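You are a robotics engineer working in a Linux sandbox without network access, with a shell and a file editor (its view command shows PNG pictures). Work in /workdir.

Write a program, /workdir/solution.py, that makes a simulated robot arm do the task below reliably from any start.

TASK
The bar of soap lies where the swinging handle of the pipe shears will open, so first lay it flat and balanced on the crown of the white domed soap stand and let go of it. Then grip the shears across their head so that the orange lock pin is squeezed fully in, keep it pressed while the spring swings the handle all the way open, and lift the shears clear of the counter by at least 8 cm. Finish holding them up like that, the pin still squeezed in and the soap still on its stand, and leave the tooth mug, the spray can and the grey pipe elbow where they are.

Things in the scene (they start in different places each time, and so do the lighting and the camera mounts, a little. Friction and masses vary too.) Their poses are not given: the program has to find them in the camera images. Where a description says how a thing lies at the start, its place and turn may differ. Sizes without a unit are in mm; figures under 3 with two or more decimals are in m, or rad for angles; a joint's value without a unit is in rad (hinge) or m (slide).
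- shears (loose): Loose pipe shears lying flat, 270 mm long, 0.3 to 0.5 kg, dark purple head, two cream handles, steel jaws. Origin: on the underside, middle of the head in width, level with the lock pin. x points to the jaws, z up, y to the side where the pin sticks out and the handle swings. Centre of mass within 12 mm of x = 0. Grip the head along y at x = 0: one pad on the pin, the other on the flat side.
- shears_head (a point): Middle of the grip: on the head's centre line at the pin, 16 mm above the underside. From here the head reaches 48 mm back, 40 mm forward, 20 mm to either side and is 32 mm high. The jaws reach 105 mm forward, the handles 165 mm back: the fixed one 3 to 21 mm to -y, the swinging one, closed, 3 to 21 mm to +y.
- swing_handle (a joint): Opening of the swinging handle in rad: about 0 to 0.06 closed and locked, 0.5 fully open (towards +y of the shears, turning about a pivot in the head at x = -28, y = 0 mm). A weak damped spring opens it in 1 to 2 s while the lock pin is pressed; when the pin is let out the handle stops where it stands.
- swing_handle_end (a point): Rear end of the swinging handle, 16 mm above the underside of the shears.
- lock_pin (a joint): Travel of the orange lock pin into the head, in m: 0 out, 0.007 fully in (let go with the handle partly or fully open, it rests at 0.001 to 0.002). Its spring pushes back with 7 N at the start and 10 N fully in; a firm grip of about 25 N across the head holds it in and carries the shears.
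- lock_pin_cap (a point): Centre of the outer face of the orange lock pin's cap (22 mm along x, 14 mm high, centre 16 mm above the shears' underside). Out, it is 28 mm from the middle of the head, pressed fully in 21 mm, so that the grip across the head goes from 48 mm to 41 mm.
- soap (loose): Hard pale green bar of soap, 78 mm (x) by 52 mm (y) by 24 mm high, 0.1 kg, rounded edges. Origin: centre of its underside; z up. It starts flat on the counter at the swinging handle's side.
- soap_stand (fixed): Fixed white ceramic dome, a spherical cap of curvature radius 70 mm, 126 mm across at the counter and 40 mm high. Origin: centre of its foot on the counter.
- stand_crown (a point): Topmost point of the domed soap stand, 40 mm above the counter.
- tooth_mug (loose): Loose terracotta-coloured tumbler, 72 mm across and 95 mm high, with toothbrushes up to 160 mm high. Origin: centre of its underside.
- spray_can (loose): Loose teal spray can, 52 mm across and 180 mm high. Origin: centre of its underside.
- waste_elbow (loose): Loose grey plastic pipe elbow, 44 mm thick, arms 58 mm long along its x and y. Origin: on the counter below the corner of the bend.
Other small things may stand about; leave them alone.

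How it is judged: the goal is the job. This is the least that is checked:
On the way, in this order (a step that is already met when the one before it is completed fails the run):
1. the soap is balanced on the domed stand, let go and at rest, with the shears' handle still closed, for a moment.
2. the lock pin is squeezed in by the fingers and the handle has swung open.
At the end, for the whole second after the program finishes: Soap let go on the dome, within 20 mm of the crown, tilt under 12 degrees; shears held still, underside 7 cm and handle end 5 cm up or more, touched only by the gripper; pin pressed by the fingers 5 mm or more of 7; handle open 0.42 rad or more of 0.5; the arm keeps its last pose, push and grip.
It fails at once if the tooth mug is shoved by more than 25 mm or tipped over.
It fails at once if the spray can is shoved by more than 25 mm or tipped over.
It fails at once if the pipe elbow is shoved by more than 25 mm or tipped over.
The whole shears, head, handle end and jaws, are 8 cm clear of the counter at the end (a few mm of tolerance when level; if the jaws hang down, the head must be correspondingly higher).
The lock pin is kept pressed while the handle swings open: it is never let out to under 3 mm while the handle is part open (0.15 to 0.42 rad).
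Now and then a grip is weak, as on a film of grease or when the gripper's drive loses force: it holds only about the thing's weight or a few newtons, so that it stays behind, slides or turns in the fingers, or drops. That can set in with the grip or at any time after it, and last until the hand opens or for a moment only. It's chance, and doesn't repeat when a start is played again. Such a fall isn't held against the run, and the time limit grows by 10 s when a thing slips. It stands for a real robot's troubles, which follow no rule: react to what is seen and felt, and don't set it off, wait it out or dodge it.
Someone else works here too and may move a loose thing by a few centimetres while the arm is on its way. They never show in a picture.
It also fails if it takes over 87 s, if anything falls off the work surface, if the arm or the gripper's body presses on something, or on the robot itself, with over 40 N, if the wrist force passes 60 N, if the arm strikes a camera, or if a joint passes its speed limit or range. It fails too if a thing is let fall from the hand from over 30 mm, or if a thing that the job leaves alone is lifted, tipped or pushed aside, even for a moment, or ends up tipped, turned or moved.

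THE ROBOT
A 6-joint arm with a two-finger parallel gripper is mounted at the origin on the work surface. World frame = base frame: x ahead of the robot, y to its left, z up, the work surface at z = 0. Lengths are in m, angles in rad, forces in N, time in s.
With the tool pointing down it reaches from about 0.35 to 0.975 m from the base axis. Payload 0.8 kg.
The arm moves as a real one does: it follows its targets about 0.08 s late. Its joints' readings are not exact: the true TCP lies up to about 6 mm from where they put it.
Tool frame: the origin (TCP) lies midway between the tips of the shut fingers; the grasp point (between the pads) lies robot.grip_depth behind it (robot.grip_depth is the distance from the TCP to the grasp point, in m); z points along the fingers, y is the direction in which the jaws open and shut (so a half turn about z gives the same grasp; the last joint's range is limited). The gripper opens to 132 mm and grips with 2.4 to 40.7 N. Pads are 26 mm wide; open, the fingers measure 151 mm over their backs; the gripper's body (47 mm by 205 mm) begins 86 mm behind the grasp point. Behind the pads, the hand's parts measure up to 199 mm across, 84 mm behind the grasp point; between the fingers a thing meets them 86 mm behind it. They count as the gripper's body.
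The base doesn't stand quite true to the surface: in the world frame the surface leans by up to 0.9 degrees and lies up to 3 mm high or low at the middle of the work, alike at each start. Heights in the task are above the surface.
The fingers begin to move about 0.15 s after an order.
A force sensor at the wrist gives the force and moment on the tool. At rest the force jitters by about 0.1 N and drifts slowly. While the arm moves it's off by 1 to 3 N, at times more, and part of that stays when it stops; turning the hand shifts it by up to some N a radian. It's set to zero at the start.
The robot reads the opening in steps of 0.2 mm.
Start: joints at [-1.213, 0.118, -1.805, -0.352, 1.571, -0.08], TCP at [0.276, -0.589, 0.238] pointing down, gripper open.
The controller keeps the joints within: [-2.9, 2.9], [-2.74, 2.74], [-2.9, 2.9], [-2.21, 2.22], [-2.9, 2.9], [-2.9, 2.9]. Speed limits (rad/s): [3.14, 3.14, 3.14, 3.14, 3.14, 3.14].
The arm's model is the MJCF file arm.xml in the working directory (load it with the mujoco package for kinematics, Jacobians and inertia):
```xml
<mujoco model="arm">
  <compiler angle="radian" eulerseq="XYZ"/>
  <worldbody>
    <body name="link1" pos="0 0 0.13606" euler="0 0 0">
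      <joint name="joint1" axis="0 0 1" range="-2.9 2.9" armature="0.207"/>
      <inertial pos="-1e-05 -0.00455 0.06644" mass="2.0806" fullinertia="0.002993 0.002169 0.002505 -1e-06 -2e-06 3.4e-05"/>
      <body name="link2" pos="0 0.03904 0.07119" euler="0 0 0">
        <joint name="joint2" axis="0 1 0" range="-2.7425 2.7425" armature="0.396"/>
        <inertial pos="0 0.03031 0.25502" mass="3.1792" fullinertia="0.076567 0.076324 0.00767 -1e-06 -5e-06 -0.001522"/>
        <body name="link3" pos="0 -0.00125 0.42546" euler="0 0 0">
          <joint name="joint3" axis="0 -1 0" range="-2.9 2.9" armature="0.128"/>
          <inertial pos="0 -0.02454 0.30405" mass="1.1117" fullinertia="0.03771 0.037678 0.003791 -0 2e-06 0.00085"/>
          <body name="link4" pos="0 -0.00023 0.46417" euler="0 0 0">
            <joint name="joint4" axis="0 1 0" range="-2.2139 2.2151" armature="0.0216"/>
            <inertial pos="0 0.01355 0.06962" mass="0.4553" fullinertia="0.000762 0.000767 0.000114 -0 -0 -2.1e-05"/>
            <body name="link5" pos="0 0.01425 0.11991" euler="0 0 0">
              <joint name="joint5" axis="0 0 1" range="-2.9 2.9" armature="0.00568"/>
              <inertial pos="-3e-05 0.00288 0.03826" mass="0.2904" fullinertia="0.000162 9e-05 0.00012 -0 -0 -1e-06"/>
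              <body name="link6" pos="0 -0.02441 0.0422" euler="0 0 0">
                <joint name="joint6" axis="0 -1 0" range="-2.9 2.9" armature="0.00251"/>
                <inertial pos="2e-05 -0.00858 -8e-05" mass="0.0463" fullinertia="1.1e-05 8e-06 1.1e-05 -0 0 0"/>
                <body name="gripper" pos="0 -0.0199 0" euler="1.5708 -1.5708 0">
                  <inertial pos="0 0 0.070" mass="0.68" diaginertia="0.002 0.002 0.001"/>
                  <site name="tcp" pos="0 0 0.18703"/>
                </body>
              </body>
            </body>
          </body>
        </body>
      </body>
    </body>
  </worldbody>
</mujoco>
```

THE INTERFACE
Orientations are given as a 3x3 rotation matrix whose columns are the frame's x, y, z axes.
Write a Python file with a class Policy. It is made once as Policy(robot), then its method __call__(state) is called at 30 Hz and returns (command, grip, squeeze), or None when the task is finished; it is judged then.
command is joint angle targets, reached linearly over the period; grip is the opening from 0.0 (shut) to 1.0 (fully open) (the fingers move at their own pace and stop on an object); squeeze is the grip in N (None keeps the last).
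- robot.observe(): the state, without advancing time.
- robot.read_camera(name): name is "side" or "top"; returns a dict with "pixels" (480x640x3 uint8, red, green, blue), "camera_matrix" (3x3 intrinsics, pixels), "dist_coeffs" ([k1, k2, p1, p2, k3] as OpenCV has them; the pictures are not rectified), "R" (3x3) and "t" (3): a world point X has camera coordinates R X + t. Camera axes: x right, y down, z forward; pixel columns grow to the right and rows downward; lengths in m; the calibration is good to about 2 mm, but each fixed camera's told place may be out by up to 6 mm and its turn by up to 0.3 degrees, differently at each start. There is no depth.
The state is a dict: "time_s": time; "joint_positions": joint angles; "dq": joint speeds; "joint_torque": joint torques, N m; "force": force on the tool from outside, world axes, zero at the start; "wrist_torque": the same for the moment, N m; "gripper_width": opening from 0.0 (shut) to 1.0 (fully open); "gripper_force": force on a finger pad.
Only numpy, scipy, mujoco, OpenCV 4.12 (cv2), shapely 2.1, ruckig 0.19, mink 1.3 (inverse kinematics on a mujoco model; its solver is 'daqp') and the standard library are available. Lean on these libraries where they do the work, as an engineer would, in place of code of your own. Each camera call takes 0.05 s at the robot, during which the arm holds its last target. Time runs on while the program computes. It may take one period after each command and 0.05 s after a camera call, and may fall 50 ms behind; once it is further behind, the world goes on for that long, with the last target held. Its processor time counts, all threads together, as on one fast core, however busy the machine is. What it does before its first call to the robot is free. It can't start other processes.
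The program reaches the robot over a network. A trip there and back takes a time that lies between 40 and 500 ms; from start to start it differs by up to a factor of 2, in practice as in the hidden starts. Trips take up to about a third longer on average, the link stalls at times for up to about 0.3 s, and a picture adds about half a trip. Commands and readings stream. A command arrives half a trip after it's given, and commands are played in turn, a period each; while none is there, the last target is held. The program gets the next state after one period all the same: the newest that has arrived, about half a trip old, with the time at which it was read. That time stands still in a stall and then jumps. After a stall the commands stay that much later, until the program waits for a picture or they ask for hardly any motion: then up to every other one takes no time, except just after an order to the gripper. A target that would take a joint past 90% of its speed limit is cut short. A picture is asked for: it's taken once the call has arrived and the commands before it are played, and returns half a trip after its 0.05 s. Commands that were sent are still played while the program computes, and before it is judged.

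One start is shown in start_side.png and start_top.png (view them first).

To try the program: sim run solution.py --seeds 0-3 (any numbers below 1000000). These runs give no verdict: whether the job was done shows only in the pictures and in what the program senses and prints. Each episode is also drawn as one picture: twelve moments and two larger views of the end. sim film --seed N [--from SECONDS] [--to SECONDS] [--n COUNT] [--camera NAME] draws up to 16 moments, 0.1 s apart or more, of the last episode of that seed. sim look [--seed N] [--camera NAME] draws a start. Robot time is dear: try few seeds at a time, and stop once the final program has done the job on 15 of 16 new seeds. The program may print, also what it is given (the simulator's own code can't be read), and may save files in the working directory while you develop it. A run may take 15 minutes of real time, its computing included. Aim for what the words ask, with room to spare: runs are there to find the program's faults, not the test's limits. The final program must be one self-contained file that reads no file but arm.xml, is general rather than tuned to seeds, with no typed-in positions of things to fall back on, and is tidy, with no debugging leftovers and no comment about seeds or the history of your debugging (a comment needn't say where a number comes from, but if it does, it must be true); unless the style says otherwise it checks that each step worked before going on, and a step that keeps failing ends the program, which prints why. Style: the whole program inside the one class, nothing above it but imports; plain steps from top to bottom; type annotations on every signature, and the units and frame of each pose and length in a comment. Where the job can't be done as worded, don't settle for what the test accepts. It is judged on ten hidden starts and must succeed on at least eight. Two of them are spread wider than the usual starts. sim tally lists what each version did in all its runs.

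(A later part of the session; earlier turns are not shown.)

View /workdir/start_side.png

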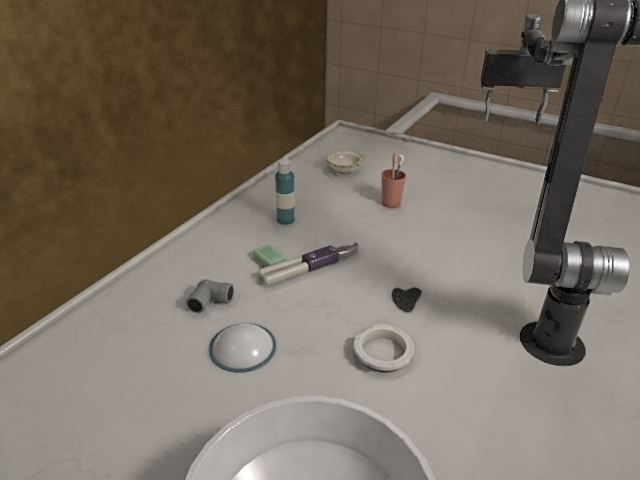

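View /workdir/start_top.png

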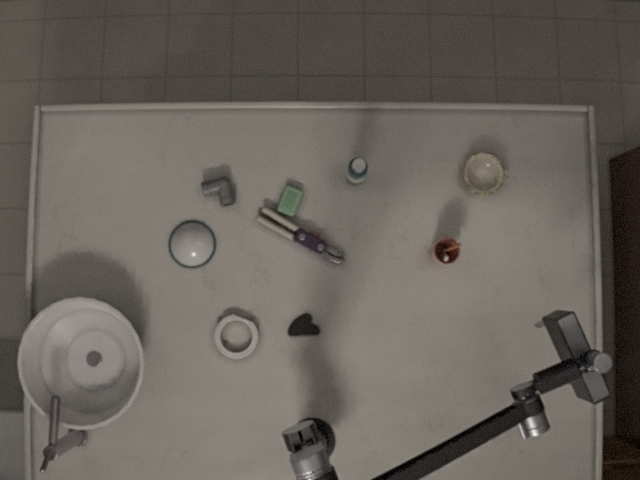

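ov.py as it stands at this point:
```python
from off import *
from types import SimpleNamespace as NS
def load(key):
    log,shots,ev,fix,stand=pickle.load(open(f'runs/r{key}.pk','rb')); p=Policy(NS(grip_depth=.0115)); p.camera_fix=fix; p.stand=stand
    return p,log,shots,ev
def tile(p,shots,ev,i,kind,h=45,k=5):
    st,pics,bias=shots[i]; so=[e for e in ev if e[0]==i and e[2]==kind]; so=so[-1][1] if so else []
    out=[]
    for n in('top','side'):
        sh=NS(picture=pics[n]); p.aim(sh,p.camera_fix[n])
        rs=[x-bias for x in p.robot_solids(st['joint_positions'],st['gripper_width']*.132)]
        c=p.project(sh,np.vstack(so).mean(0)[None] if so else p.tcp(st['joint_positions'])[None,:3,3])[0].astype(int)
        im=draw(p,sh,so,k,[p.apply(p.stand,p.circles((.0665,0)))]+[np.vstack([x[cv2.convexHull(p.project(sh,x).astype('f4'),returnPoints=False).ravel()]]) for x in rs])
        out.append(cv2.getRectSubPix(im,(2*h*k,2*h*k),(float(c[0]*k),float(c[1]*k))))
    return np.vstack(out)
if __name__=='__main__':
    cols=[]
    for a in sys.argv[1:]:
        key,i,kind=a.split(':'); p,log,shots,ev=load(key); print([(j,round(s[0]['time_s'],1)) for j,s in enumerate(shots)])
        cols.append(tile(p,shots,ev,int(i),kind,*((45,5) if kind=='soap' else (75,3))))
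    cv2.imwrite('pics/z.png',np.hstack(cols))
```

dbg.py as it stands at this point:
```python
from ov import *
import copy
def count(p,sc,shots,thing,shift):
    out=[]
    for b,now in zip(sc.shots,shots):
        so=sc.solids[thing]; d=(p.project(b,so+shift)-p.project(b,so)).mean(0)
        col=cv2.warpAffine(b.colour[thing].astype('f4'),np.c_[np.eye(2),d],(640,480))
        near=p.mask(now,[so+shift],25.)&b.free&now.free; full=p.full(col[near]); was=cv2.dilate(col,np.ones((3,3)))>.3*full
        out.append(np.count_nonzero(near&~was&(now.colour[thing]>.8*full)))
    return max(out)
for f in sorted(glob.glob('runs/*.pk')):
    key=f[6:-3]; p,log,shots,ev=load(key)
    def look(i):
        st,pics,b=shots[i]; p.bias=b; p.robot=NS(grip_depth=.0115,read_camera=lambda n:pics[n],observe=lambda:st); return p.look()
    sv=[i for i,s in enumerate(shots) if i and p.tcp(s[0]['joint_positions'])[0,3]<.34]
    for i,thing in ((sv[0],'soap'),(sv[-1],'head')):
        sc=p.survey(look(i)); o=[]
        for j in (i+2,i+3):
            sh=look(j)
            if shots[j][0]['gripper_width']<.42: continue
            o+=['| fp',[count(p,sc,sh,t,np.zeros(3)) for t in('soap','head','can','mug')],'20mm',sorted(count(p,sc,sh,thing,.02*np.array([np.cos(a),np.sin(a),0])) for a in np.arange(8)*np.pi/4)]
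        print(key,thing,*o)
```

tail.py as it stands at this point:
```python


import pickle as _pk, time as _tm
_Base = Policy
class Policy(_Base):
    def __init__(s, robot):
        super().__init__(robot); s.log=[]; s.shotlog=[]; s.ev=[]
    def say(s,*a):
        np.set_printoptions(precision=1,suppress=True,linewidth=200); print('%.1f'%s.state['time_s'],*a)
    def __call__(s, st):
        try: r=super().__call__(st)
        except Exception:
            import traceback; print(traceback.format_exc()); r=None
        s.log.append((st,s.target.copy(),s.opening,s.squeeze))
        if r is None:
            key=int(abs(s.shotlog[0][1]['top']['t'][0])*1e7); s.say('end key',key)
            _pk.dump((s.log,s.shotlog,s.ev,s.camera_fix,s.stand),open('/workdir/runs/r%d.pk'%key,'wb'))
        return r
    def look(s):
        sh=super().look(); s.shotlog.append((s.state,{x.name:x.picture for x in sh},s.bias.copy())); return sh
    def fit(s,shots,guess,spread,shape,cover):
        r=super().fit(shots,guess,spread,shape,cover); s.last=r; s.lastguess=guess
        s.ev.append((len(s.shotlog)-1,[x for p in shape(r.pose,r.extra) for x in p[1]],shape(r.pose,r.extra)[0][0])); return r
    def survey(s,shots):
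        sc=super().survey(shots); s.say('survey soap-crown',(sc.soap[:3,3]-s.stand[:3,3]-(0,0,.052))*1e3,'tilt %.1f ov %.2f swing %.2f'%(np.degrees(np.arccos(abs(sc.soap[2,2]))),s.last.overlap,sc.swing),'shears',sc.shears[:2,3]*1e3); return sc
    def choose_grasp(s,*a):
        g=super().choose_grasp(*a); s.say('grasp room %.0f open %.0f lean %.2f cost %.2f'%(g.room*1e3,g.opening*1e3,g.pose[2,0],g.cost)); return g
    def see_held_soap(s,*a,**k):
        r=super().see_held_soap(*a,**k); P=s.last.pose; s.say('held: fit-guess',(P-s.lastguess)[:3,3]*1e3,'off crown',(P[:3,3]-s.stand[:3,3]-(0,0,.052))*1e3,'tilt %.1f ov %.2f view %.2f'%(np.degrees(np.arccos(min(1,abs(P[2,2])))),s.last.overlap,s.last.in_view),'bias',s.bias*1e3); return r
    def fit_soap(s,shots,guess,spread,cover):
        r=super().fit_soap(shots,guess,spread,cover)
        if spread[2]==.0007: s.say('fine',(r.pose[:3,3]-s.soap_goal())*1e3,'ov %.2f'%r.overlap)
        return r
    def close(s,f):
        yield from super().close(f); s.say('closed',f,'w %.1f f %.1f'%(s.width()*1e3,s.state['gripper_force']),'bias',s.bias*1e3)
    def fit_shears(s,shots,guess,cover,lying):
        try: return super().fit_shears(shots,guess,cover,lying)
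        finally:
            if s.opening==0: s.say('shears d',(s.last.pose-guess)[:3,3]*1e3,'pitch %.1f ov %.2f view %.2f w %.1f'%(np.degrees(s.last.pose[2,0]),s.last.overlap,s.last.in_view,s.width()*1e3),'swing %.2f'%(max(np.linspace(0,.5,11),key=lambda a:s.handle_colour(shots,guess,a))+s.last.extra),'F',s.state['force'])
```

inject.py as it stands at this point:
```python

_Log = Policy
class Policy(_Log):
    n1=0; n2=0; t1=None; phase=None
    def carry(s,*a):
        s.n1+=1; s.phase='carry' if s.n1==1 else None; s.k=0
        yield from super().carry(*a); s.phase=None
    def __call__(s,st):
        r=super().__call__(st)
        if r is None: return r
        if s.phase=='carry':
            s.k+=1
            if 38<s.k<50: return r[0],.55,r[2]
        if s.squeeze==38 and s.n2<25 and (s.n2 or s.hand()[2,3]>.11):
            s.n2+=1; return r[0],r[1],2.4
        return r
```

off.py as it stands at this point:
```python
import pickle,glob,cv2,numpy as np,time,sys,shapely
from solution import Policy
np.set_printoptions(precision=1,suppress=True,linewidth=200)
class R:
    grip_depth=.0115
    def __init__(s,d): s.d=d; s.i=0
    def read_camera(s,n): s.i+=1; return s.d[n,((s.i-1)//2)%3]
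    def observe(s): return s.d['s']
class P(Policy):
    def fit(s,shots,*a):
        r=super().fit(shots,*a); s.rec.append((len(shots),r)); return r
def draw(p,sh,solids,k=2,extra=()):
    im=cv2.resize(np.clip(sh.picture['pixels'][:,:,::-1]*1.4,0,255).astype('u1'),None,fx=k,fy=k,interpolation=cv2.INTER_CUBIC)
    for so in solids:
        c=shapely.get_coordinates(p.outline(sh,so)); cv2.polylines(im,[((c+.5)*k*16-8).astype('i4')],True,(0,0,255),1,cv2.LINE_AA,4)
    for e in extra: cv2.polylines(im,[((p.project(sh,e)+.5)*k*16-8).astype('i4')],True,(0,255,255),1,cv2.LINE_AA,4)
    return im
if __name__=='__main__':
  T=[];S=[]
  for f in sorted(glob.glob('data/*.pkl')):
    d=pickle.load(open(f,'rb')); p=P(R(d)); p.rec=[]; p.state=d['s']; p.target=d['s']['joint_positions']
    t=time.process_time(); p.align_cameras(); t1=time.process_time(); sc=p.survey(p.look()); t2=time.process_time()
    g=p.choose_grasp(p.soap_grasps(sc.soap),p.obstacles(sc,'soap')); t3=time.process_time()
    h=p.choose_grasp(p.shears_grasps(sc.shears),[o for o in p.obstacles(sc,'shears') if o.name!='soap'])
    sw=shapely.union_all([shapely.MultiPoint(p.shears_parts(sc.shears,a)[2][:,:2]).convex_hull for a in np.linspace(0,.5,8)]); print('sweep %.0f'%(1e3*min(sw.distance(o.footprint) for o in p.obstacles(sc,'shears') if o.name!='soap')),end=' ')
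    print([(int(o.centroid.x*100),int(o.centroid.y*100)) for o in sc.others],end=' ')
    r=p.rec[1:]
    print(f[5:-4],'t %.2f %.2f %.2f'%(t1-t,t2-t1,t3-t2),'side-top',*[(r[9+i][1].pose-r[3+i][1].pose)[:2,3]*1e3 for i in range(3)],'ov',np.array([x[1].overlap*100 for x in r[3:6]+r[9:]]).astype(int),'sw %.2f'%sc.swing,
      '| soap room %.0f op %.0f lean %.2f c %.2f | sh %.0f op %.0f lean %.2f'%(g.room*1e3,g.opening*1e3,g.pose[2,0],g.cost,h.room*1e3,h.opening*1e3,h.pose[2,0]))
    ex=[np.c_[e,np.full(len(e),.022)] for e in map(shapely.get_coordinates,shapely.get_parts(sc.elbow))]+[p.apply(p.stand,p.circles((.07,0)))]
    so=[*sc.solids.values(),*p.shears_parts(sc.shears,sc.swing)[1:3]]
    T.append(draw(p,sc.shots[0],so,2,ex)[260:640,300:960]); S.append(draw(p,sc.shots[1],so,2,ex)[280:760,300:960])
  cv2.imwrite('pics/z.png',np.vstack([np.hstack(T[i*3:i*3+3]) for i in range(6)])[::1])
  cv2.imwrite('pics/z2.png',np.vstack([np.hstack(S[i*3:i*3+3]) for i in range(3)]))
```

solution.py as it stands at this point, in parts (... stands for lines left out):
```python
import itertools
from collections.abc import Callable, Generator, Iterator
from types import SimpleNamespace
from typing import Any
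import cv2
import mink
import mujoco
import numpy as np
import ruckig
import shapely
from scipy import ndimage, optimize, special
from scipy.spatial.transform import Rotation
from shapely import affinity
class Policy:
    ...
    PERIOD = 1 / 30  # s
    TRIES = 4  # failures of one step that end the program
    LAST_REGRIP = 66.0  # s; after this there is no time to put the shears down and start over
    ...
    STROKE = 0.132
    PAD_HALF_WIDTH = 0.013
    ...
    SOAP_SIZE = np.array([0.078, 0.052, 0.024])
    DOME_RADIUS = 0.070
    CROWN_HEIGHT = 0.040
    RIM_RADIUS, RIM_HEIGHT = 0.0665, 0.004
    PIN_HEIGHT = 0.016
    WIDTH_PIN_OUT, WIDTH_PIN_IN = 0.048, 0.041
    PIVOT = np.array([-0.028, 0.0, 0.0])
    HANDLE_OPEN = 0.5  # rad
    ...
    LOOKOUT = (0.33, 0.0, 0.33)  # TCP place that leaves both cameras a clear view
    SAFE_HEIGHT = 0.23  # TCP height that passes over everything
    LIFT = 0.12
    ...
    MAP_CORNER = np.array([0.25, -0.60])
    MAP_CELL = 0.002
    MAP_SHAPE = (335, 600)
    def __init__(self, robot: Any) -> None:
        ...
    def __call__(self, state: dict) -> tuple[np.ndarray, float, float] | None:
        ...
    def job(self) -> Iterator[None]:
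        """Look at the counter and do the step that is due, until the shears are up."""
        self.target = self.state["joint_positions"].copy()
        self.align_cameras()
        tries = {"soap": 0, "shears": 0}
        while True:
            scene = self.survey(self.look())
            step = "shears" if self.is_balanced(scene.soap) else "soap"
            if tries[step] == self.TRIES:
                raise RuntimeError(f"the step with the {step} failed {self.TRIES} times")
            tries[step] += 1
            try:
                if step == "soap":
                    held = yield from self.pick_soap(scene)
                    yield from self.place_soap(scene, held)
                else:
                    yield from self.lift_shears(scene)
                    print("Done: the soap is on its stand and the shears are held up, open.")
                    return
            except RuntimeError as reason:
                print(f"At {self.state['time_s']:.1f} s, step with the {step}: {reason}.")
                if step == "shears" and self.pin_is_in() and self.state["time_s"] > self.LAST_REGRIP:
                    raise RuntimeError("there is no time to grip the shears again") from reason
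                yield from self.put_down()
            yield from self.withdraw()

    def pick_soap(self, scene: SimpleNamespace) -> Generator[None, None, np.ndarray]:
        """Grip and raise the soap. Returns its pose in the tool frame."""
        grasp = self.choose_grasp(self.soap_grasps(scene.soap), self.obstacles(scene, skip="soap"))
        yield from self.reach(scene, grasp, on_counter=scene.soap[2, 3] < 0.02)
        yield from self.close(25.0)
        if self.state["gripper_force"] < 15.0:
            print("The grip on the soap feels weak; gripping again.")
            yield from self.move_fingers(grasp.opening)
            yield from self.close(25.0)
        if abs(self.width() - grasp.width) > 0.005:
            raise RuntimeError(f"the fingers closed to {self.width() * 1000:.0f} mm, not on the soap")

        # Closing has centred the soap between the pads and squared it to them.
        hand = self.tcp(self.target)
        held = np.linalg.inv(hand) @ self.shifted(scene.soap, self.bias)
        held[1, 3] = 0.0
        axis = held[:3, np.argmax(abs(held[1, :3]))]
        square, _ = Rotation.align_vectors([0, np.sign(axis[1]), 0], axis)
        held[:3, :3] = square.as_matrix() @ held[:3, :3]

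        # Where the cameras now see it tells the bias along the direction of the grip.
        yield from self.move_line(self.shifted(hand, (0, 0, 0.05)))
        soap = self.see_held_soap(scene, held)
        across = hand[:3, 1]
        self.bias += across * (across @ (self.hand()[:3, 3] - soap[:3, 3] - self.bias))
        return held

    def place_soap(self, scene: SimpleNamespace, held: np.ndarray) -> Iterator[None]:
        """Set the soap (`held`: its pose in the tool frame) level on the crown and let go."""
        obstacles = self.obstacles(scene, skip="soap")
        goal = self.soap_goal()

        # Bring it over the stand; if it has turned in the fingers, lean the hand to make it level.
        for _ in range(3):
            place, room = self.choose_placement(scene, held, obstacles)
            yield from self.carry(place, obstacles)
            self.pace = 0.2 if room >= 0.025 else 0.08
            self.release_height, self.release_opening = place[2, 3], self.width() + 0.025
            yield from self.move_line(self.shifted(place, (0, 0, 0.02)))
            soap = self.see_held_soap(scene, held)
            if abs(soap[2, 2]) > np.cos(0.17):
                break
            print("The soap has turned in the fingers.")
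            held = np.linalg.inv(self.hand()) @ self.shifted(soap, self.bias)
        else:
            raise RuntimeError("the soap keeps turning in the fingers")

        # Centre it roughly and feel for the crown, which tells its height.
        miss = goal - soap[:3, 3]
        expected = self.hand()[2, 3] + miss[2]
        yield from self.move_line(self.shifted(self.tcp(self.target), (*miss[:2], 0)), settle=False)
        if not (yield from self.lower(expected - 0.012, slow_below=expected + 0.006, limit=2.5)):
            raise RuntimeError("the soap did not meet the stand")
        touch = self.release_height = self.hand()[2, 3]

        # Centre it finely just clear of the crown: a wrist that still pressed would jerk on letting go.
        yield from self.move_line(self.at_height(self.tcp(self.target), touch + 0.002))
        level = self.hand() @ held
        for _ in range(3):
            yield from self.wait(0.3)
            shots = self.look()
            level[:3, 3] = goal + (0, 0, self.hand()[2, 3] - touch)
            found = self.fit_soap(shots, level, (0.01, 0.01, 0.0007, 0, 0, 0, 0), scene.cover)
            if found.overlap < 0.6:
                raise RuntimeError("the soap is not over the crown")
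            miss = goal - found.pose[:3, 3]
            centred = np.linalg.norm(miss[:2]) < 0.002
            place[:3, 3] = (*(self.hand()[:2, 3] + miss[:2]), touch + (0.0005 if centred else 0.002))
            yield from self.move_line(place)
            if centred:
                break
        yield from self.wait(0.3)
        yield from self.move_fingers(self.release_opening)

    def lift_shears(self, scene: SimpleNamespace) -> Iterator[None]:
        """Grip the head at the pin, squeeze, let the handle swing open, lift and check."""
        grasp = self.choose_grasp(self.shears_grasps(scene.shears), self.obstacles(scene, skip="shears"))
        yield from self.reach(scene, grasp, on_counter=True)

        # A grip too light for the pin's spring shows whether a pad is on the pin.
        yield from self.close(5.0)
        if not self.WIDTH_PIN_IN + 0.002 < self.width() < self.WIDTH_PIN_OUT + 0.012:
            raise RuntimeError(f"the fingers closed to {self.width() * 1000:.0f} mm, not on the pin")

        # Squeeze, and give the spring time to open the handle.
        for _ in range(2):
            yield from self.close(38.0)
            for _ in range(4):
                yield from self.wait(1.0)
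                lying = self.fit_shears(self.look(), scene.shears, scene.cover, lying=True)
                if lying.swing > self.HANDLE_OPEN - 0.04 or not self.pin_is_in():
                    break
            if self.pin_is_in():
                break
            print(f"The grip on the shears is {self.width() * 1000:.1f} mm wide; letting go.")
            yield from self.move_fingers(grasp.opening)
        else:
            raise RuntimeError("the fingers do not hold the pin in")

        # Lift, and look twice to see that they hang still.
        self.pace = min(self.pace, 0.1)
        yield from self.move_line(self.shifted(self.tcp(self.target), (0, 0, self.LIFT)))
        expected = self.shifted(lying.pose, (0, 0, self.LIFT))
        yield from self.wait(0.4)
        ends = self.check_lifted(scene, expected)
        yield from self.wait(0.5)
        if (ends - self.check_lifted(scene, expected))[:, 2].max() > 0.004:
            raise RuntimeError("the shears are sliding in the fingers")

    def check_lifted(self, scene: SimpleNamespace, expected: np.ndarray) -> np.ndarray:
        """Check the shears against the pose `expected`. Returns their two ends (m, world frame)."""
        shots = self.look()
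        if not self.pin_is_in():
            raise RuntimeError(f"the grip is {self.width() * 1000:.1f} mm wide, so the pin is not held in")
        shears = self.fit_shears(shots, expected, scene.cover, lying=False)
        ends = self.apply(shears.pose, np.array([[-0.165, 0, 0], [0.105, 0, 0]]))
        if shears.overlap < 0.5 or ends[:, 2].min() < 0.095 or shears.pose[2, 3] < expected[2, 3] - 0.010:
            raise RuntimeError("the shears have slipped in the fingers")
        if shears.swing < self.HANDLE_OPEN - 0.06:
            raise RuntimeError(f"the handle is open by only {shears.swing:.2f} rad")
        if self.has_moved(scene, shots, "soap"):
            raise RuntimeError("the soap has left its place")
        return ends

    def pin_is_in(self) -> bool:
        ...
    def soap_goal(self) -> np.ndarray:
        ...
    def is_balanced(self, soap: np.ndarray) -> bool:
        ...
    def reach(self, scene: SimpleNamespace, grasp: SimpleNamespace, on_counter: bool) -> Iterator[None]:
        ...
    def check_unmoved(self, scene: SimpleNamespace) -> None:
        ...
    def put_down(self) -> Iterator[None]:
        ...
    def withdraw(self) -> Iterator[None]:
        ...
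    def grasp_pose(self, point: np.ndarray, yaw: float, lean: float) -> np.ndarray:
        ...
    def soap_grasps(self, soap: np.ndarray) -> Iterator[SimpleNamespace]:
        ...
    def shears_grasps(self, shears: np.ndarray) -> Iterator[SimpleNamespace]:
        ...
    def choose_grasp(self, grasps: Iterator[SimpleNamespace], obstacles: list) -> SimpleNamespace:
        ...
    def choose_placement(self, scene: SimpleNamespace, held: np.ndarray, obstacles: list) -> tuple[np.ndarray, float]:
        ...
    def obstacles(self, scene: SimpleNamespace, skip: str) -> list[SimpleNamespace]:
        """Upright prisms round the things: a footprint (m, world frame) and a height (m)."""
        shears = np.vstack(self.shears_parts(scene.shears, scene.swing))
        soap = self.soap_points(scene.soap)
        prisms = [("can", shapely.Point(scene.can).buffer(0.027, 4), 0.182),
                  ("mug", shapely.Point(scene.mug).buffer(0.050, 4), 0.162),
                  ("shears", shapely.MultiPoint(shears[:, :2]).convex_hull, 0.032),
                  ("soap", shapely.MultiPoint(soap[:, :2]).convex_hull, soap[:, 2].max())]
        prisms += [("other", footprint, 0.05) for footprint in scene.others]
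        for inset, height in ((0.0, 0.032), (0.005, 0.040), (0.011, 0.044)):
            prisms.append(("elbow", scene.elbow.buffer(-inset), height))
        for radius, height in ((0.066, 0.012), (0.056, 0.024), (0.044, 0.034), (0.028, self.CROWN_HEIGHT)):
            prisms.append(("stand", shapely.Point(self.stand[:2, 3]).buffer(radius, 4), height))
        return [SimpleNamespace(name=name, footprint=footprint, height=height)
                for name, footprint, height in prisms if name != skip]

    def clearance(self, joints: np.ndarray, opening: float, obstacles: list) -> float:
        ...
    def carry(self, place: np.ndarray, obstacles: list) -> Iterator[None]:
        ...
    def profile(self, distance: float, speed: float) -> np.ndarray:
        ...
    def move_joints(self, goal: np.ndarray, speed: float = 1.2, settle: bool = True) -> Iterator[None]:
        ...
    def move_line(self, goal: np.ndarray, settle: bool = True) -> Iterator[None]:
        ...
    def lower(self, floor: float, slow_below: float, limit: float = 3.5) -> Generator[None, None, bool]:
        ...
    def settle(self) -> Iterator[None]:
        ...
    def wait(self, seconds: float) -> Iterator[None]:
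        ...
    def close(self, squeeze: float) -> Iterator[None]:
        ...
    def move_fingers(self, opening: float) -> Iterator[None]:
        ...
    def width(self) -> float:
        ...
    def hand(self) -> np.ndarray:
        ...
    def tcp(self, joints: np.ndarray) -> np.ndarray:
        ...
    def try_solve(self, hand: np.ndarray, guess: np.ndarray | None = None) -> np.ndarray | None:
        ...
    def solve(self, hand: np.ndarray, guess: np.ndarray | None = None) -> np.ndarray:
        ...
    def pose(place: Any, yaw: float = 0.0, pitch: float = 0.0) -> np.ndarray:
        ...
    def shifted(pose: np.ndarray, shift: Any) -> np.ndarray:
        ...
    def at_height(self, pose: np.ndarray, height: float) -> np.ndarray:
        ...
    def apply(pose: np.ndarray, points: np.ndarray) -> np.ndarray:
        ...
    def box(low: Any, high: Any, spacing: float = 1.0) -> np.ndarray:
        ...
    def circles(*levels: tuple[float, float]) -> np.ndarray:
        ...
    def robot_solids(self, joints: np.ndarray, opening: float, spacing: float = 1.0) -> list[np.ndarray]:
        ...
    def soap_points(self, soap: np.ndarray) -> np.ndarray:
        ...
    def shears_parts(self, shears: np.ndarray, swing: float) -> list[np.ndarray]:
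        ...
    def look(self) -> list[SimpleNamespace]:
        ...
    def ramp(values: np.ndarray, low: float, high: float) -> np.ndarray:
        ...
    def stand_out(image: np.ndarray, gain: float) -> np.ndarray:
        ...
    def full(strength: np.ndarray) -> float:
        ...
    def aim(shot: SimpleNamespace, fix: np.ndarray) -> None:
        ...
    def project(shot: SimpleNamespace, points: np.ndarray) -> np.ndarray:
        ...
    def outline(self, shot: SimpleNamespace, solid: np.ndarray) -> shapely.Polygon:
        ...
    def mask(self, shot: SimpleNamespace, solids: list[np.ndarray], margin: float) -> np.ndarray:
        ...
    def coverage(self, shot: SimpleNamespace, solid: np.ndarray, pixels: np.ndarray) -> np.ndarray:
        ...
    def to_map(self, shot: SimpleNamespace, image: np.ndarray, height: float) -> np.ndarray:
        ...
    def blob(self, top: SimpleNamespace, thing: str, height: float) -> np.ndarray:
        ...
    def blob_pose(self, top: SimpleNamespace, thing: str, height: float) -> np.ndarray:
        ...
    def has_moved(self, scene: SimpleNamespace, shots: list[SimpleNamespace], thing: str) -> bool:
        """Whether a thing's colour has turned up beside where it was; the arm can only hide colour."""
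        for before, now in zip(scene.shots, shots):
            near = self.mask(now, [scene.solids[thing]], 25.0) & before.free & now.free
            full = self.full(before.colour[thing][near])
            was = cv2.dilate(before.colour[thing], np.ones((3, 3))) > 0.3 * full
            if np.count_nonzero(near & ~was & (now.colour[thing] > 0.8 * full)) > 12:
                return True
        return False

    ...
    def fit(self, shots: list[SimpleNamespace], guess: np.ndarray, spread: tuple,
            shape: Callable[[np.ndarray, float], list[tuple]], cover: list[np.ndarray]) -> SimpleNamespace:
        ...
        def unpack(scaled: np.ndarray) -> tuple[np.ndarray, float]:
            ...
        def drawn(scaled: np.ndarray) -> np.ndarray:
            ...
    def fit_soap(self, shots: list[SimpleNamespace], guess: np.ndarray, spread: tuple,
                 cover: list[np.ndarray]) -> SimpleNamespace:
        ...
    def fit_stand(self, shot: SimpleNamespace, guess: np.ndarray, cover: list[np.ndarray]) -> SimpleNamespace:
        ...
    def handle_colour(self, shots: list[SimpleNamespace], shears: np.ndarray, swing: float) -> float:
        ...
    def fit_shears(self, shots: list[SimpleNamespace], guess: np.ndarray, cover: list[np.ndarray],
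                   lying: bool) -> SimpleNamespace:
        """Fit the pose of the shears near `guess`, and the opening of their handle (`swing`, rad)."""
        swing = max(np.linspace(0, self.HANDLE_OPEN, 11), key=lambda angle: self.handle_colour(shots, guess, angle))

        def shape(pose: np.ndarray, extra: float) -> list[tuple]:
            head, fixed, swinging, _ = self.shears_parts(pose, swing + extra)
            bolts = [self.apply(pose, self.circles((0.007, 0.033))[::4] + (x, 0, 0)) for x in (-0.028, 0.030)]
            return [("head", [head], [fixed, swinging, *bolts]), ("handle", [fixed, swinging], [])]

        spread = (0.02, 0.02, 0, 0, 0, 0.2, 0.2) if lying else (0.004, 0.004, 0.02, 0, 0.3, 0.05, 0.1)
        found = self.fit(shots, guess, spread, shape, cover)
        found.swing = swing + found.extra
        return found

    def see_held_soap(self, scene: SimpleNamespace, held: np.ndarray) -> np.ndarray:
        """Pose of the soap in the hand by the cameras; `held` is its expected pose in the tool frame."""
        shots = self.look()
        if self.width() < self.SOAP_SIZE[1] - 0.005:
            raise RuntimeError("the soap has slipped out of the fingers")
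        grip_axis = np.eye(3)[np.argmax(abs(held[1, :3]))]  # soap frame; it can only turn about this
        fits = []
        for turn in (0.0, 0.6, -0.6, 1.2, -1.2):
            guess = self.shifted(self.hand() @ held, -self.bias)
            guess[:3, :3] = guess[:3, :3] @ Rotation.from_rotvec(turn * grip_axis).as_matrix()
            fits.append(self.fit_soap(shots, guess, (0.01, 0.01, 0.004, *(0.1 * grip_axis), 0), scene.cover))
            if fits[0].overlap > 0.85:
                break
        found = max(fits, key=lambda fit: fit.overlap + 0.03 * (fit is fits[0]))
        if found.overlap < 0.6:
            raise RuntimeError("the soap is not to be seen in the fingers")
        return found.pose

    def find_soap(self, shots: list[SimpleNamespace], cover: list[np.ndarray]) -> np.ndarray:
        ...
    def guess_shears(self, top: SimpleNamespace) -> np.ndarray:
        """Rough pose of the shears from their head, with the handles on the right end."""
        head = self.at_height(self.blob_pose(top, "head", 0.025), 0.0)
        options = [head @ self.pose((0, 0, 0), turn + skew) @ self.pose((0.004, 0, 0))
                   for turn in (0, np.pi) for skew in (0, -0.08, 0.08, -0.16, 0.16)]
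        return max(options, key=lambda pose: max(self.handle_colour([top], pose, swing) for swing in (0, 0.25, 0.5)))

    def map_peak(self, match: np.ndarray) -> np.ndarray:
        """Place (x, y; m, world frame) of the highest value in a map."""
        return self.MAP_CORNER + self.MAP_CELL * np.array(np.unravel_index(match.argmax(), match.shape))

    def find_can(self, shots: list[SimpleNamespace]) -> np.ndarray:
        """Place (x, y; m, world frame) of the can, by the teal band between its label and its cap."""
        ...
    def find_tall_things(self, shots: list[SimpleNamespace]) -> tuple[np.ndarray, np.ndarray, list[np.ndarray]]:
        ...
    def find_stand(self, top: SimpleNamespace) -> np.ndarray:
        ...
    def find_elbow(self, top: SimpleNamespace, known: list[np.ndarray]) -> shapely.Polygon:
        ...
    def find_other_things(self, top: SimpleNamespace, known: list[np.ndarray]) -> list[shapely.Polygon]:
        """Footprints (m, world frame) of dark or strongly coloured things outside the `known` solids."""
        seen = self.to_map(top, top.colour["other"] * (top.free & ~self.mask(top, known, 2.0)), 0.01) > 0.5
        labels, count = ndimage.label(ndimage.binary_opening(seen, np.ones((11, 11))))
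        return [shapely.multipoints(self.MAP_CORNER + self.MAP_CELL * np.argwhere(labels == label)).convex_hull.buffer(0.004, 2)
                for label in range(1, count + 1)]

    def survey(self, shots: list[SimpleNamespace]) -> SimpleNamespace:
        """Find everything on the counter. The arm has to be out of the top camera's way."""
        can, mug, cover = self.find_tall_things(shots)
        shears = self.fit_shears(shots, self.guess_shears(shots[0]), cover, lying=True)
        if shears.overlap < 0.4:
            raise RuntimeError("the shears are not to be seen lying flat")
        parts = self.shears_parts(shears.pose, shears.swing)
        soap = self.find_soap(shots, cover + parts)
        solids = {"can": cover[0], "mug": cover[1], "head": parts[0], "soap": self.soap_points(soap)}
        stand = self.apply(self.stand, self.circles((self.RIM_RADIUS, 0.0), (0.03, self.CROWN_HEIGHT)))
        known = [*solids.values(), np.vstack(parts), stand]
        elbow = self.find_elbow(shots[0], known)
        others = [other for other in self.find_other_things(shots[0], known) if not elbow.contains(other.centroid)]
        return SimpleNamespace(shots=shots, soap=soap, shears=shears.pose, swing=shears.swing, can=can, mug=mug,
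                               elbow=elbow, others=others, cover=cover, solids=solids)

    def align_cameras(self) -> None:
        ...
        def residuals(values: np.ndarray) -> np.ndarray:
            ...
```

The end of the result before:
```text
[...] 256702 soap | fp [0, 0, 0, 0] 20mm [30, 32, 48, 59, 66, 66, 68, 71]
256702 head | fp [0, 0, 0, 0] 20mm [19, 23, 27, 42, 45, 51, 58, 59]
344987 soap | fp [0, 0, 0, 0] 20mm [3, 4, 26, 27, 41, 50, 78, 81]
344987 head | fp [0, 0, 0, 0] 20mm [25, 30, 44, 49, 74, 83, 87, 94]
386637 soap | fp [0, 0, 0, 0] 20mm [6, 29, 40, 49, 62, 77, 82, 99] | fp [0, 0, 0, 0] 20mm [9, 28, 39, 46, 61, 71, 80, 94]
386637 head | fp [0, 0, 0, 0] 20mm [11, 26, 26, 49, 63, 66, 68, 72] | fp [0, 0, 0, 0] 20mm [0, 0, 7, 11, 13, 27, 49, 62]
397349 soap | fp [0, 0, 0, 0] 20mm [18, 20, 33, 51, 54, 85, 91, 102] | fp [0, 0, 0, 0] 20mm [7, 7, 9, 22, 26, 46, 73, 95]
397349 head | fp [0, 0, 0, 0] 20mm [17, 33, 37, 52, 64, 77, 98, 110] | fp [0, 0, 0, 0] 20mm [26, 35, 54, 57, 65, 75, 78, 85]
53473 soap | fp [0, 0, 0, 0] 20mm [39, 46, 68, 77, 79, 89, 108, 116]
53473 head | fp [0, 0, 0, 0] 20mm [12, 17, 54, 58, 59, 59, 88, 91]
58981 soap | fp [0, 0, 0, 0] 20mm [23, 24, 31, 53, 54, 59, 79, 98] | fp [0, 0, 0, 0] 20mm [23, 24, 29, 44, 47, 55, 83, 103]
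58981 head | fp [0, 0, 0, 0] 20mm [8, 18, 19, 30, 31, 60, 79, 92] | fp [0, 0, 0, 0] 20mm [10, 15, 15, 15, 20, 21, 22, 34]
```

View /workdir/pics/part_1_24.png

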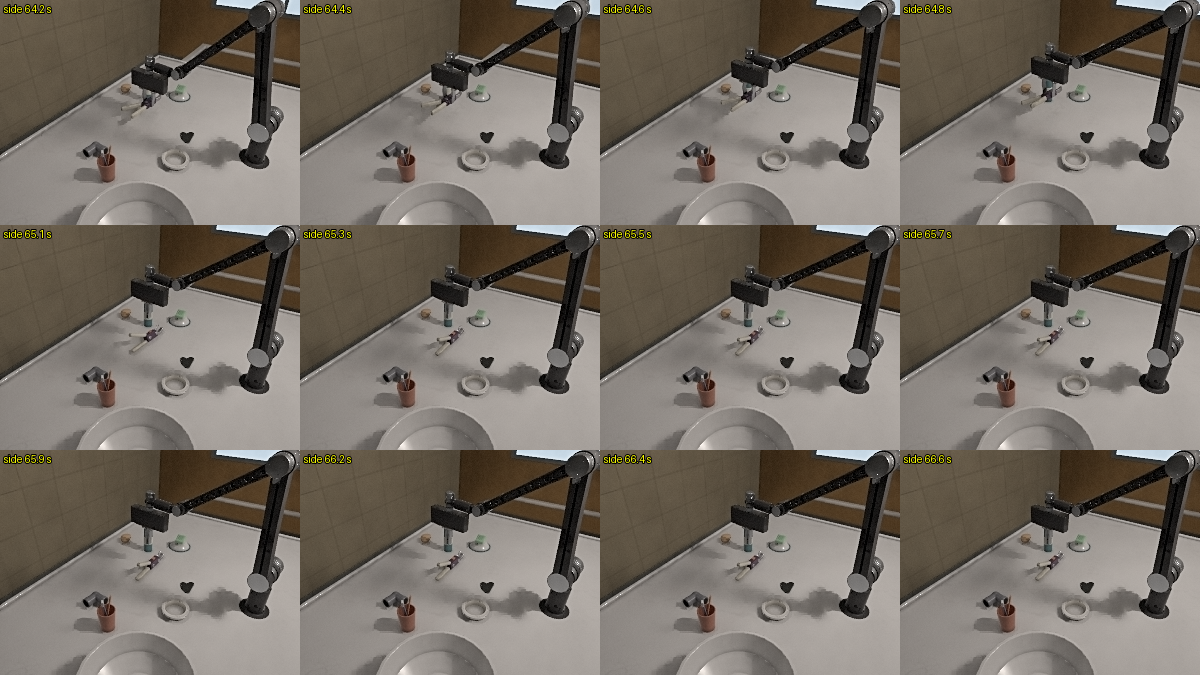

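```bash
cd /workdir; python - <<'E'
s=open('solution.py').read()
def rep(a,b):
    global s
    assert s.count(a)==1,(s.count(a),a); s=s.replace(a,b)
def between(a,b,new):
    global s
    i=s.index(a); j=s.index(b,i); s=s[:i]+new+s[j:]
rep("0.8 * full)) > 12","0.8 * full)) > 5")
rep("scene = self.survey(self.look())",'scene = self.survey(self.look(), shears_handled=tries["shears"] > 0)')
rep('''                else:
                    yield from self.lift_shears(scene)
                    print("Done: the soap is on its stand and the shears are held up, open.")
''','''                elif scene.shears[2, 2] < 0.5:
                    yield from self.tip_shears_flat(scene)
                else:
                    yield from self.lift_shears(scene)
''')
rep('''        yield from self.wait(0.4)
        ends = self.check_lifted(scene, expected)
        yield from self.wait(0.5)
        if (ends - self.check_lifted(scene, expected))[:, 2].max() > 0.004:
            raise RuntimeError("the shears are sliding in the fingers")
''','''        yield from self.wait(0.4)
        before = self.check_lifted(scene, expected)
        yield from self.wait(0.5)
        shears = self.check_lifted(scene, expected)
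        if (before.ends - shears.ends)[:, 2].max() > 0.004:
            raise RuntimeError("the shears are sliding in the fingers")
        print(f"Done: soap {np.linalg.norm((scene.soap[:3, 3] - self.soap_goal())[:2]) * 1000:.1f} mm off the crown, "
              f"shears {shears.ends[:, 2].min() * 1000:.0f} mm clear, handle open {shears.swing:.2f} rad, "
              f"grip {self.width() * 1000:.1f} mm wide.")
''')
rep('''expected: np.ndarray) -> np.ndarray:
        """Check the shears against the pose `expected`. Returns their two ends (m, world frame)."""''','''expected: np.ndarray) -> SimpleNamespace:
        """Check the shears against the pose `expected`. Returns their fit, with `ends` (m, world frame)."""''')
rep('''        ends = self.apply(shears.pose, np.array([[-0.165, 0, 0], [0.105, 0, 0]]))
        if shears.overlap < 0.5 or ends[:, 2]''','''        shears.ends = self.apply(shears.pose, np.array([[-0.165, 0, 0], [0.105, 0, 0]]))
        if shears.overlap < 0.45 or shears.ends[:, 2]''')
rep('''        return ends

''','''        return shears

    def tip_shears_flat(self, scene: SimpleNamespace) -> Iterator[None]:
        """Push over, by their raised handle, shears that have fallen on their flat side."""
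        print("The shears lie on their side; tipping them over.")
        obstacles = self.obstacles(scene, skip="shears")
        push = -scene.shears[:3, 2]  # towards their underside
        point = self.apply(scene.shears, np.array([-0.105, 0.0, self.PIN_HEIGHT])) - 0.04 * push
        for turn in np.linspace(0, 2 * np.pi, 4, endpoint=False):
            start = self.shifted(self.pose((*point[:2], 0.045), np.arctan2(push[1], push[0]) + turn, np.pi), self.bias)
            end = self.shifted(start, 0.075 * push)
            ways = [self.try_solve(hand) for hand in (start, end, self.at_height(start, self.SAFE_HEIGHT))]
            if all(joints is not None and self.clearance(joints, 0.004, obstacles) > 0.015 for joints in ways):
                break
        else:
            raise RuntimeError("there is no room to tip the shears over")
        self.opening, self.pace = 0.004, 0.2
        yield from self.move_joints(ways[2])
        yield from self.move_line(start)
        self.pace = 0.06
        yield from self.move_line(end)
        self.pace = 0.2

''')
rep("        spread = (0.02, 0.02, 0, 0, 0, 0.2, 0.2) if lying else","        spread = (0.02, 0.02, 0, *0.2 * abs(guess[2, :3]).round(), 0.2) if lying else")
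rep('''    def map_peak(''','''    def find_shears(self, shots: list[SimpleNamespace], cover: list[np.ndarray], handled: bool) -> SimpleNamespace:
        """Fit of the shears lying flat or, if they have been `handled` and may have fallen, pin up."""
        guess = self.guess_shears(shots[0])
        found = self.fit_shears(shots, guess, cover, lying=True)
        if handled:
            rolled = self.pose((0, 0.016, 0.020))  # in the frame of the shears lying flat
            rolled[:3, :3] = Rotation.from_euler("x", np.pi / 2).as_matrix()
            on_side = self.fit_shears(shots, guess @ rolled, cover, lying=True)
            if on_side.overlap > found.overlap and on_side.swing > 0.35:
                found = on_side
        if found.overlap < 0.4:
            raise RuntimeError("the shears are not to be seen")
        return found

    def map_peak(''')
between('        shears = self.fit_shears(shots, self.guess_shears','        parts = self.shears_parts(shears.pose','''        shears = self.find_shears(shots, cover, shears_handled)
''')
rep("def survey(self, shots: list[SimpleNamespace])","def survey(self, shots: list[SimpleNamespace], shears_handled: bool)")
rep('''        soap = self.see_held_soap(scene, held)
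        across = hand[:3, 1]
        self.bias += across * (across @ (self.hand()[:3, 3] - soap[:3, 3] - self.bias))
''','''        seen = self.see_held_soap(scene, held)
        if seen.in_view > 0.15:
            across = hand[:3, 1]
            self.bias += across * (across @ (self.hand()[:3, 3] - seen.pose[:3, 3] - self.bias))
''')
rep("            soap = self.see_held_soap(scene, held)\n","            soap = self.see_held_soap(scene, held).pose\n")
rep('''held: np.ndarray) -> np.ndarray:
        """Pose of the soap in the hand by the cameras;''','''held: np.ndarray) -> SimpleNamespace:
        """Fit the pose of the soap in the hand;''')
rep('''in the fingers")
        return found.pose
''','''in the fingers")
        return found
''')
rep("shears[:, :2]).convex_hull, 0.032)","shears[:, :2]).convex_hull, shears[:, 2].max())")
open('solution.py','w').write(s)
t=open('tail.py').read()
t=t.replace("def survey(s,shots):","def survey(s,shots,shears_handled):").replace("super().survey(shots)","super().survey(shots,shears_handled)").replace("if r is None:\n","if st['time_s']>85.5: r=None\n        if r is None:\n").replace("if s.opening==0:","if s.opening==0 or s.squeeze==38:")
open('tail.py','w').write(t)
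E
sed -i 's/p.survey(p.look())/p.survey(p.look(),False)/' off.py
sed -i "s/s.n1==1 else/s.n1==-1 else/" inject.py
cat solution.py tail.py inject.py > dev_inject.py; sim run dev_inject.py --seeds 24; sim run dev_inject.py --seeds 27-28
```

```text
seed 24: ran (69.18 s, 3.54 s of it while the program computed)
  peaks (forces smoothed over 0.04 s; joint_speed as a share of its limit): {'wrist_N': 7.28, 'joint_speed': 0.7}
  printed:
    0.8 survey soap-crown [152.9 357.3 -40. ] tilt 0.0 ov 0.93 swing 0.00 shears [579.9 -52.6]
    0.8 grasp room 20 open 92 lean -0.00 cost 0.00
    11.3 closed 25.0 w 52.2 f 24.7 bias [0.  0.  5.1]
    12.7 held: fit-guess [ 7.3 -2.2  0.2] off crown [160.  355.   10.2] tilt 4.5 ov 0.95 view 0.28 bias [0.  0.  5.1]
    17.6 held: fit-guess [ 1.  -6.6  1.7] off crown [ 0.9 -6.6 21.7] tilt 4.2 ov 0.93 view 0.39 bias [-0.3 -0.6  5.1]
    22.8 fine [-2.3  1.9 -0.7] ov 0.91
    24.5 fine [-0.1 -0.1  1. ] ov 0.90
    29.5 survey soap-crown [ 2.1 -0.5 -2.4] tilt 4.8 ov 0.93 swing 0.01 shears [579.8 -52.8]
    29.5 grasp room 20 open 88 lean -0.00 cost 0.00
    41.3 closed 5.0 w 47.9 f 5.0 bias [-0.3 -0.6  5.1]
    41.6 closed 38.0 w 40.5 f 38.0 bias [-0.3 -0.6  5.1]
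    42.8 shears d [ 2.5 -1.2  0. ] pitch 0.0 ov 0.79 view 0.74 w 40.5 swing 0.49 F [-0.2  0.5 -0.7]
    At 46.8 s, step with the shears: the grip is 0.5 mm wide, so the pin is not held in.
    51.6 shears d [-0.7 -3.4  0. ] pitch 0.0 ov 0.77 view 0.99 w 88.0 swing 0.50 F [ 0.2 -0.2  0.5]
    51.6 shears d [-5.6  4.4  0. ] pitch -0.0 ov 0.54 view 0.98 w 88.0 swing 0.38 F [ 0.2 -0.2  0.5]
    51.6 survey soap-crown [ 2.  -0.7 -2.4] tilt 4.8 ov 0.93 swing 0.50 shears [586.9 -54.7]
    51.6 grasp room 20 open 88 lean -0.00 cost 0.00
    62.7 closed 5.0 w 46.0 f 5.0 bias [-0.3 -0.6  5. ]
    63.0 closed 38.0 w 40.5 f 38.0 bias [-0.3 -0.6  5. ]
    64.2 shears d [1.9 0.6 0. ] pitch 0.0 ov 0.75 view 0.73 w 40.5 swing 0.49 F [ 0.1  0.3 -1.4]
    66.8 shears d [ 0.2 -0.7 -2.2] pitch -1.8 ov 0.85 view 0.62 w 40.5 swing 0.49 F [-0.2  0.3 -4.2]
    67.7 shears d [ 0.3 -1.5 -1.6] pitch -1.6 ov 0.86 view 0.62 w 40.5 swing 0.49 F [-0.3  0.1 -4. ]
    Done: soap 2.2 mm off the crown, shears 116 mm clear, handle open 0.49 rad, grip 40.5 mm wide.
    67.7 end key 199090
seed 24 drawn, picture: /workdir/pics/film_32_24.png
1 run
seed 27: ran (68.7 s, 3.57 s of it while the program computed)
  peaks (forces smoothed over 0.04 s; joint_speed as a share of its limit): {'wrist_N': 11.06, 'joint_speed': 0.56}
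  printed:
    0.8 survey soap-crown [220.4 418.6 -40. ] tilt 0.0 ov 0.93 swing 0.02 shears [604.7  24.1]
    0.8 grasp room 20 open 92 lean -0.00 cost 0.00
    11.5 closed 25.0 w 51.8 f 25.0 bias [0.  0.  5.3]
    12.8 held: fit-guess [ 5.6 -4.9  1.6] off crown [225.8 413.4  11.7] tilt 3.4 ov 0.97 view 0.29 bias [0.  0.  5.3]
    18.1 held: fit-guess [ 1.7 -9.   2.6] off crown [ 1.6 -8.9 22.5] tilt 4.2 ov 0.95 view 0.40 bias [0.8 1.4 5.3]
    23.2 fine [-2.5  2.   0.2] ov 0.94
    24.8 fine [-0.6 -0.6  1.2] ov 0.93
    29.9 survey soap-crown [ 2.  -0.6 -0.8] tilt 3.5 ov 0.93 swing 0.03 shears [604.9  24.1]
    29.9 grasp room 20 open 88 lean -0.00 cost 0.00
    41.1 closed 5.0 w 47.9 f 5.0 bias [0.8 1.4 5.4]
    41.4 closed 38.0 w 40.5 f 38.0 bias [0.8 1.4 5.4]
    42.7 shears d [ 4.4 -1.8  0. ] pitch 0.0 ov 0.75 view 0.50 w 40.5 swing 0.50 F [-0.8  0.9 -1.2]
    At 46.4 s, step with the shears: the grip is 0.5 mm wide, so the pin is not held in.
    50.9 shears d [ 0.5 -0.3  0. ] pitch 0.0 ov 0.77 view 0.75 w 88.0 swing 0.50 F [-0.1  0.6 -0. ]
    50.9 shears d [-0.4  6.2  0. ] pitch -0.0 ov 0.65 view 0.72 w 88.0 swing 0.35 F [-0.1  0.6 -0. ]
    50.9 survey soap-crown [ 1.9 -0.5 -0.7] tilt 3.7 ov 0.93 swing 0.50 shears [578.6  38.7]
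    50.9 grasp room 20 open 88 lean -0.00 cost 0.00
    62.2 closed 5.0 w 46.0 f 5.0 bias [0.8 1.4 5.5]
    62.5 closed 38.0 w 40.5 f 38.0 bias [0.8 1.4 5.5]
    63.7 shears d [ 1.7 -1.6  0. ] pitch 0.0 ov 0.77 view 0.47 w 40.5 swing 0.50 F [-0.7  0.9 -0.8]
    66.3 shears d [ 1.5 -0.4  0.4] pitch -0.8 ov 0.80 view 0.69 w 40.5 swing 0.50 F [-0.6  0.8 -4. ]
    67.2 shears d [ 1.6 -0.1  0.7] pitch -0.6 ov 0.80 view 0.68 w 40.5 swing 0.50 F [-0.5  1.  -4.2]
    Done: soap 2.0 mm off the crown, shears 120 mm clear, handle open 0.50 rad, grip 40.5 mm wide.
    67.2 end key 209451
seed 28: ran (70.03 s, 3.71 s of it while the program computed)
  peaks (forces smoothed over 0.04 s; joint_speed as a share of its limit): {'wrist_N': 10.27, 'joint_speed': 0.73}
  printed:
    1.0 survey soap-crown [  33.2 -147.   -40. ] tilt 0.0 ov 0.93 swing 0.01 shears [497.6  57. ]
    1.0 grasp room 20 open 92 lean -0.00 cost 0.00
    12.7 closed 25.0 w 51.8 f 25.0 bias [0.  0.  6.5]
    14.2 held: fit-guess [-3.4  9.6  4.5] off crown [  29.7 -137.6   14.5] tilt 2.6 ov 0.92 view 0.32 bias [0.  0.  6.5]
    17.8 held: fit-guess [-2.  -0.2  1.3] off crown [-1.9 -0.  21.4] tilt 3.7 ov 0.94 view 0.51 bias [ 4.3 -9.2  6.5]
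    22.9 fine [-2.6 -1.3 -0.4] ov 0.94
    23.9 fine [0.3 0.2 2.2] ov 0.93
    30.1 survey soap-crown [-0.4  0.5  0.1] tilt 1.4 ov 0.91 swing 0.03 shears [497.2  57. ]
    30.1 grasp room 20 open 88 lean -0.00 cost 0.00
    41.2 closed 5.0 w 47.9 f 5.0 bias [ 4.3 -9.2  6. ]
    41.6 closed 38.0 w 40.5 f 38.0 bias [ 4.3 -9.2  6. ]
    42.9 shears d [2.8 0.9 0. ] pitch 0.0 ov 0.76 view 0.72 w 40.5 swing 0.50 F [-0.3 -0.4 -0.2]
    At 46.7 s, step with the shears: the grip is 0.5 mm wide, so the pin is not held in.
    51.4 shears d [-0.3 -2.2  0. ] pitch 0.0 ov 0.76 view 1.00 w 88.0 swing 0.49 F [-0.1  0.1  0.2]
    51.4 shears d [-3.9  5.2  0. ] pitch -0.0 ov 0.59 view 1.00 w 88.0 swing 0.41 F [-0.1  0.1  0.2]
    51.4 survey soap-crown [-0.5  0.5  0.2] tilt 1.2 ov 0.91 swing 0.49 shears [503.3  62.8]
    51.4 grasp room 20 open 88 lean -0.00 cost 0.00
    63.2 closed 5.0 w 45.8 f 5.0 bias [ 4.3 -9.2  6. ]
    63.6 closed 38.0 w 40.5 f 38.0 bias [ 4.3 -9.2  6. ]
    64.9 shears d [3.7 0.1 0. ] pitch 0.0 ov 0.77 view 0.72 w 40.5 swing 0.51 F [-0.3  0.2 -2.3]
    67.6 shears d [ 1.8 -1.  -3.6] pitch -2.3 ov 0.82 view 0.62 w 40.5 swing 0.50 F [-0.3  0.2 -4.3]
    68.5 shears d [ 2.  -1.2 -3.7] pitch -2.2 ov 0.81 view 0.62 w 40.5 swing 0.50 F [-0.4  0.2 -4.4]
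    Done: soap 0.7 mm off the crown, shears 112 mm clear, handle open 0.50 rad, grip 40.5 mm wide.
    68.5 end key 130593
seed 27 drawn, picture: /workdir/pics/film_34_27.png
seed 28 drawn, picture: /workdir/pics/film_34_28.png
2 run
```

```bash
cd /workdir; cat > inject2.py <<'E'

_Log = Policy
class Policy(_Log):
    done=False
    def move_line(s,goal,settle=True):
        yield from super().move_line(goal,settle)
        if s.squeeze==38 and s.opening==0 and not s.done and goal[2,3]>.1:
            s.done=True; h=s.at_height(goal,.08); r=h.copy()
            r[:3,:3]=Rotation.from_rotvec(1.0*s.sc.shears[:3,0]).as_matrix()@h[:3,:3]
            yield from s.move_joints(s.solve(r,s.target),settle=False); s.opening=.1
            yield from s.wait(.6); yield from s.move_joints(s.solve(s.at_height(h,.23),s.target),settle=False)
            raise RuntimeError('injected')
    def lift_shears(s,sc):
        s.sc=sc; yield from super().lift_shears(sc)
E
cat solution.py tail.py inject2.py > dev_inject.py; sim run dev_inject.py --seeds 21 | tail -22
cat > dbg.py <<'E'
from ov import *
for f in sorted(glob.glob('runs/*.pk')):
    key=f[6:-3]; p,log,shots,ev=load(key); o=[]
    st=shots[3][0]; ax=p.tcp(st['joint_positions'])[:3,1]
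    true=[s[2] for s in shots if s[2][:2].any()][0]
    for i in (2,3):
        st,pics,b=shots[i]; p.bias=np.zeros(3); p.robot=NS(grip_depth=.0115,read_camera=lambda n:pics[n],observe=lambda:st); sh=p.look()
        so=[x-(0,0,.003) for x in p.robot_solids(st['joint_positions'],st['gripper_width']*.132)]
        top=sh[0]; im=top.picture['pixels'].astype('f4').mean(2); im/=np.median(p.to_map(top,im,0))
        top.colour['hand']=p.ramp(im,.85,.55); top.free=~p.mask(top,so[:4]+so[5:],3.)
        r=p.fit([top],np.eye(4),(.01,.01,0,0,0,0,0),lambda T,_:[('hand',[so[4]+T[:3,3]],[])],[])
        o+=['|',-r.pose[:2,3]*1e3,'%.1f'%(-r.pose[:3,3]@ax*1e3),'ov %.2f'%r.overlap]
    print(key,'across %.1f'%(true[:2]@ax[:2]*1e3),*o)
E
python dbg.py
```

```text
    18.8 survey soap-crown [  94.3 -346.4  -40. ] tilt 0.0 ov 0.93 swing -0.03 shears [546.7 -69. ]
    18.8 grasp room 20 open 92 lean -0.00 cost 0.00
    30.7 closed 25.0 w 51.8 f 25.0 bias [0.  0.  4.7]
    31.8 held: fit-guess [ 7.  -0.3 -0.4] off crown [ 101.3 -346.7    9.7] tilt 0.2 ov 0.94 view 0.20 bias [0.  0.  4.7]
    35.1 held: fit-guess [-2.2 -3.9 -1.1] off crown [-1.9 -3.8 19.3] tilt 1.8 ov 0.93 view 0.51 bias [-4.1 -3.3  4.7]
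    40.1 fine [-1.8 -0.9 -0.2] ov 0.94
    41.5 fine [-0.8  0.2  1.7] ov 0.93
    48.3 survey soap-crown [ 1.5  0.6 -0.8] tilt 2.7 ov 0.93 swing 0.01 shears [546.7 -69.1]
    48.3 grasp room 20 open 88 lean -0.00 cost 0.00
    59.4 closed 5.0 w 47.9 f 5.0 bias [-4.1 -3.3  5.2]
    59.8 closed 38.0 w 40.5 f 38.0 bias [-4.1 -3.3  5.2]
    61.0 shears d [ 4.6 -3.7  0. ] pitch 0.0 ov 0.73 view 0.74 w 40.5 swing 0.48 F [-0.3 -0.1 -1.2]
    At 63.0 s, step with the shears: the hand cannot reach [ 0.5 -0.1  0.1].
    73.9 shears d [-1.4 -1.6  0. ] pitch 0.0 ov 0.73 view 1.00 w 88.0 swing 0.48 F [ 0.  -0.   0.1]
    73.9 shears d [-1.2  6.2  0. ] pitch -0.0 ov 0.67 view 1.00 w 88.0 swing 0.24 F [ 0.  -0.   0.1]
    73.9 survey soap-crown [ 1.4  0.7 -0.7] tilt 2.2 ov 0.93 swing 0.48 shears [547.4 -69.7]
    73.9 grasp room 20 open 88 lean -0.00 cost 0.00
    84.5 closed 5.0 w 45.8 f 5.0 bias [-4.1 -3.3  5.1]
    84.8 closed 38.0 w 40.5 f 38.0 bias [-4.1 -3.3  5.1]
    85.5 end key 386637
seed 21 drawn, picture: /workdir/pics/film_35_21.png
1 run
130593 across 10.1 | [-12.1  19. ] -22.3 ov 0.41 | [-7.6  9.2] -11.5 ov 0.36
136691 across -0.9 | [-0.1  0.5] -0.5 ov 0.63 | [0.1 0.5] -0.4 ov 0.63
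172560 across 0.5 | [-17.  -2.] 1.6 ov 0.89 | [-7.4 -2.9] 2.6 ov 0.79
199090 across 0.7 | [-0.4 -8.9] 8.4 ov 0.83 | [ 1.3 -7.3] 6.3 ov 0.65
209451 across -1.6 | [-1.7 -2.4] 2.9 ov 0.60 | [-0.4 -0.7] 0.8 ov 0.66
245586 across 1.4 | [-4.8  3.9] 0.0 ov 0.90 | [-3.6  3.5] -0.5 ov 0.82
256702 across 3.5 | [ 1.2 -5.3] 4.0 ov 0.62 | [ 3.2 -5.2] 2.9 ov 0.65
344987 across 1.0 | [ 1.3 -6.1] 6.3 ov 0.62 | [ 1. -0.] 0.2 ov 0.55
386637 across 5.3 | [-6.6 -2.6] 6.7 ov 0.57 | [-7.5 -2.8] 7.6 ov 0.46
397349 across -1.4 | [-4.3 -1.8] 0.5 ov 0.77 | [-3.9 -1.1] 0.0 ov 0.78
53473 across 5.1 | [-3.5 -1.4] 3.4 ov 0.43 | [-1.9 -0.9] 2.0 ov 0.30
58981 across -1.5 | [-3.9  0.4] 0.9 ov 0.57 | [-2.3  1.9] -1.0 ov 0.53
```

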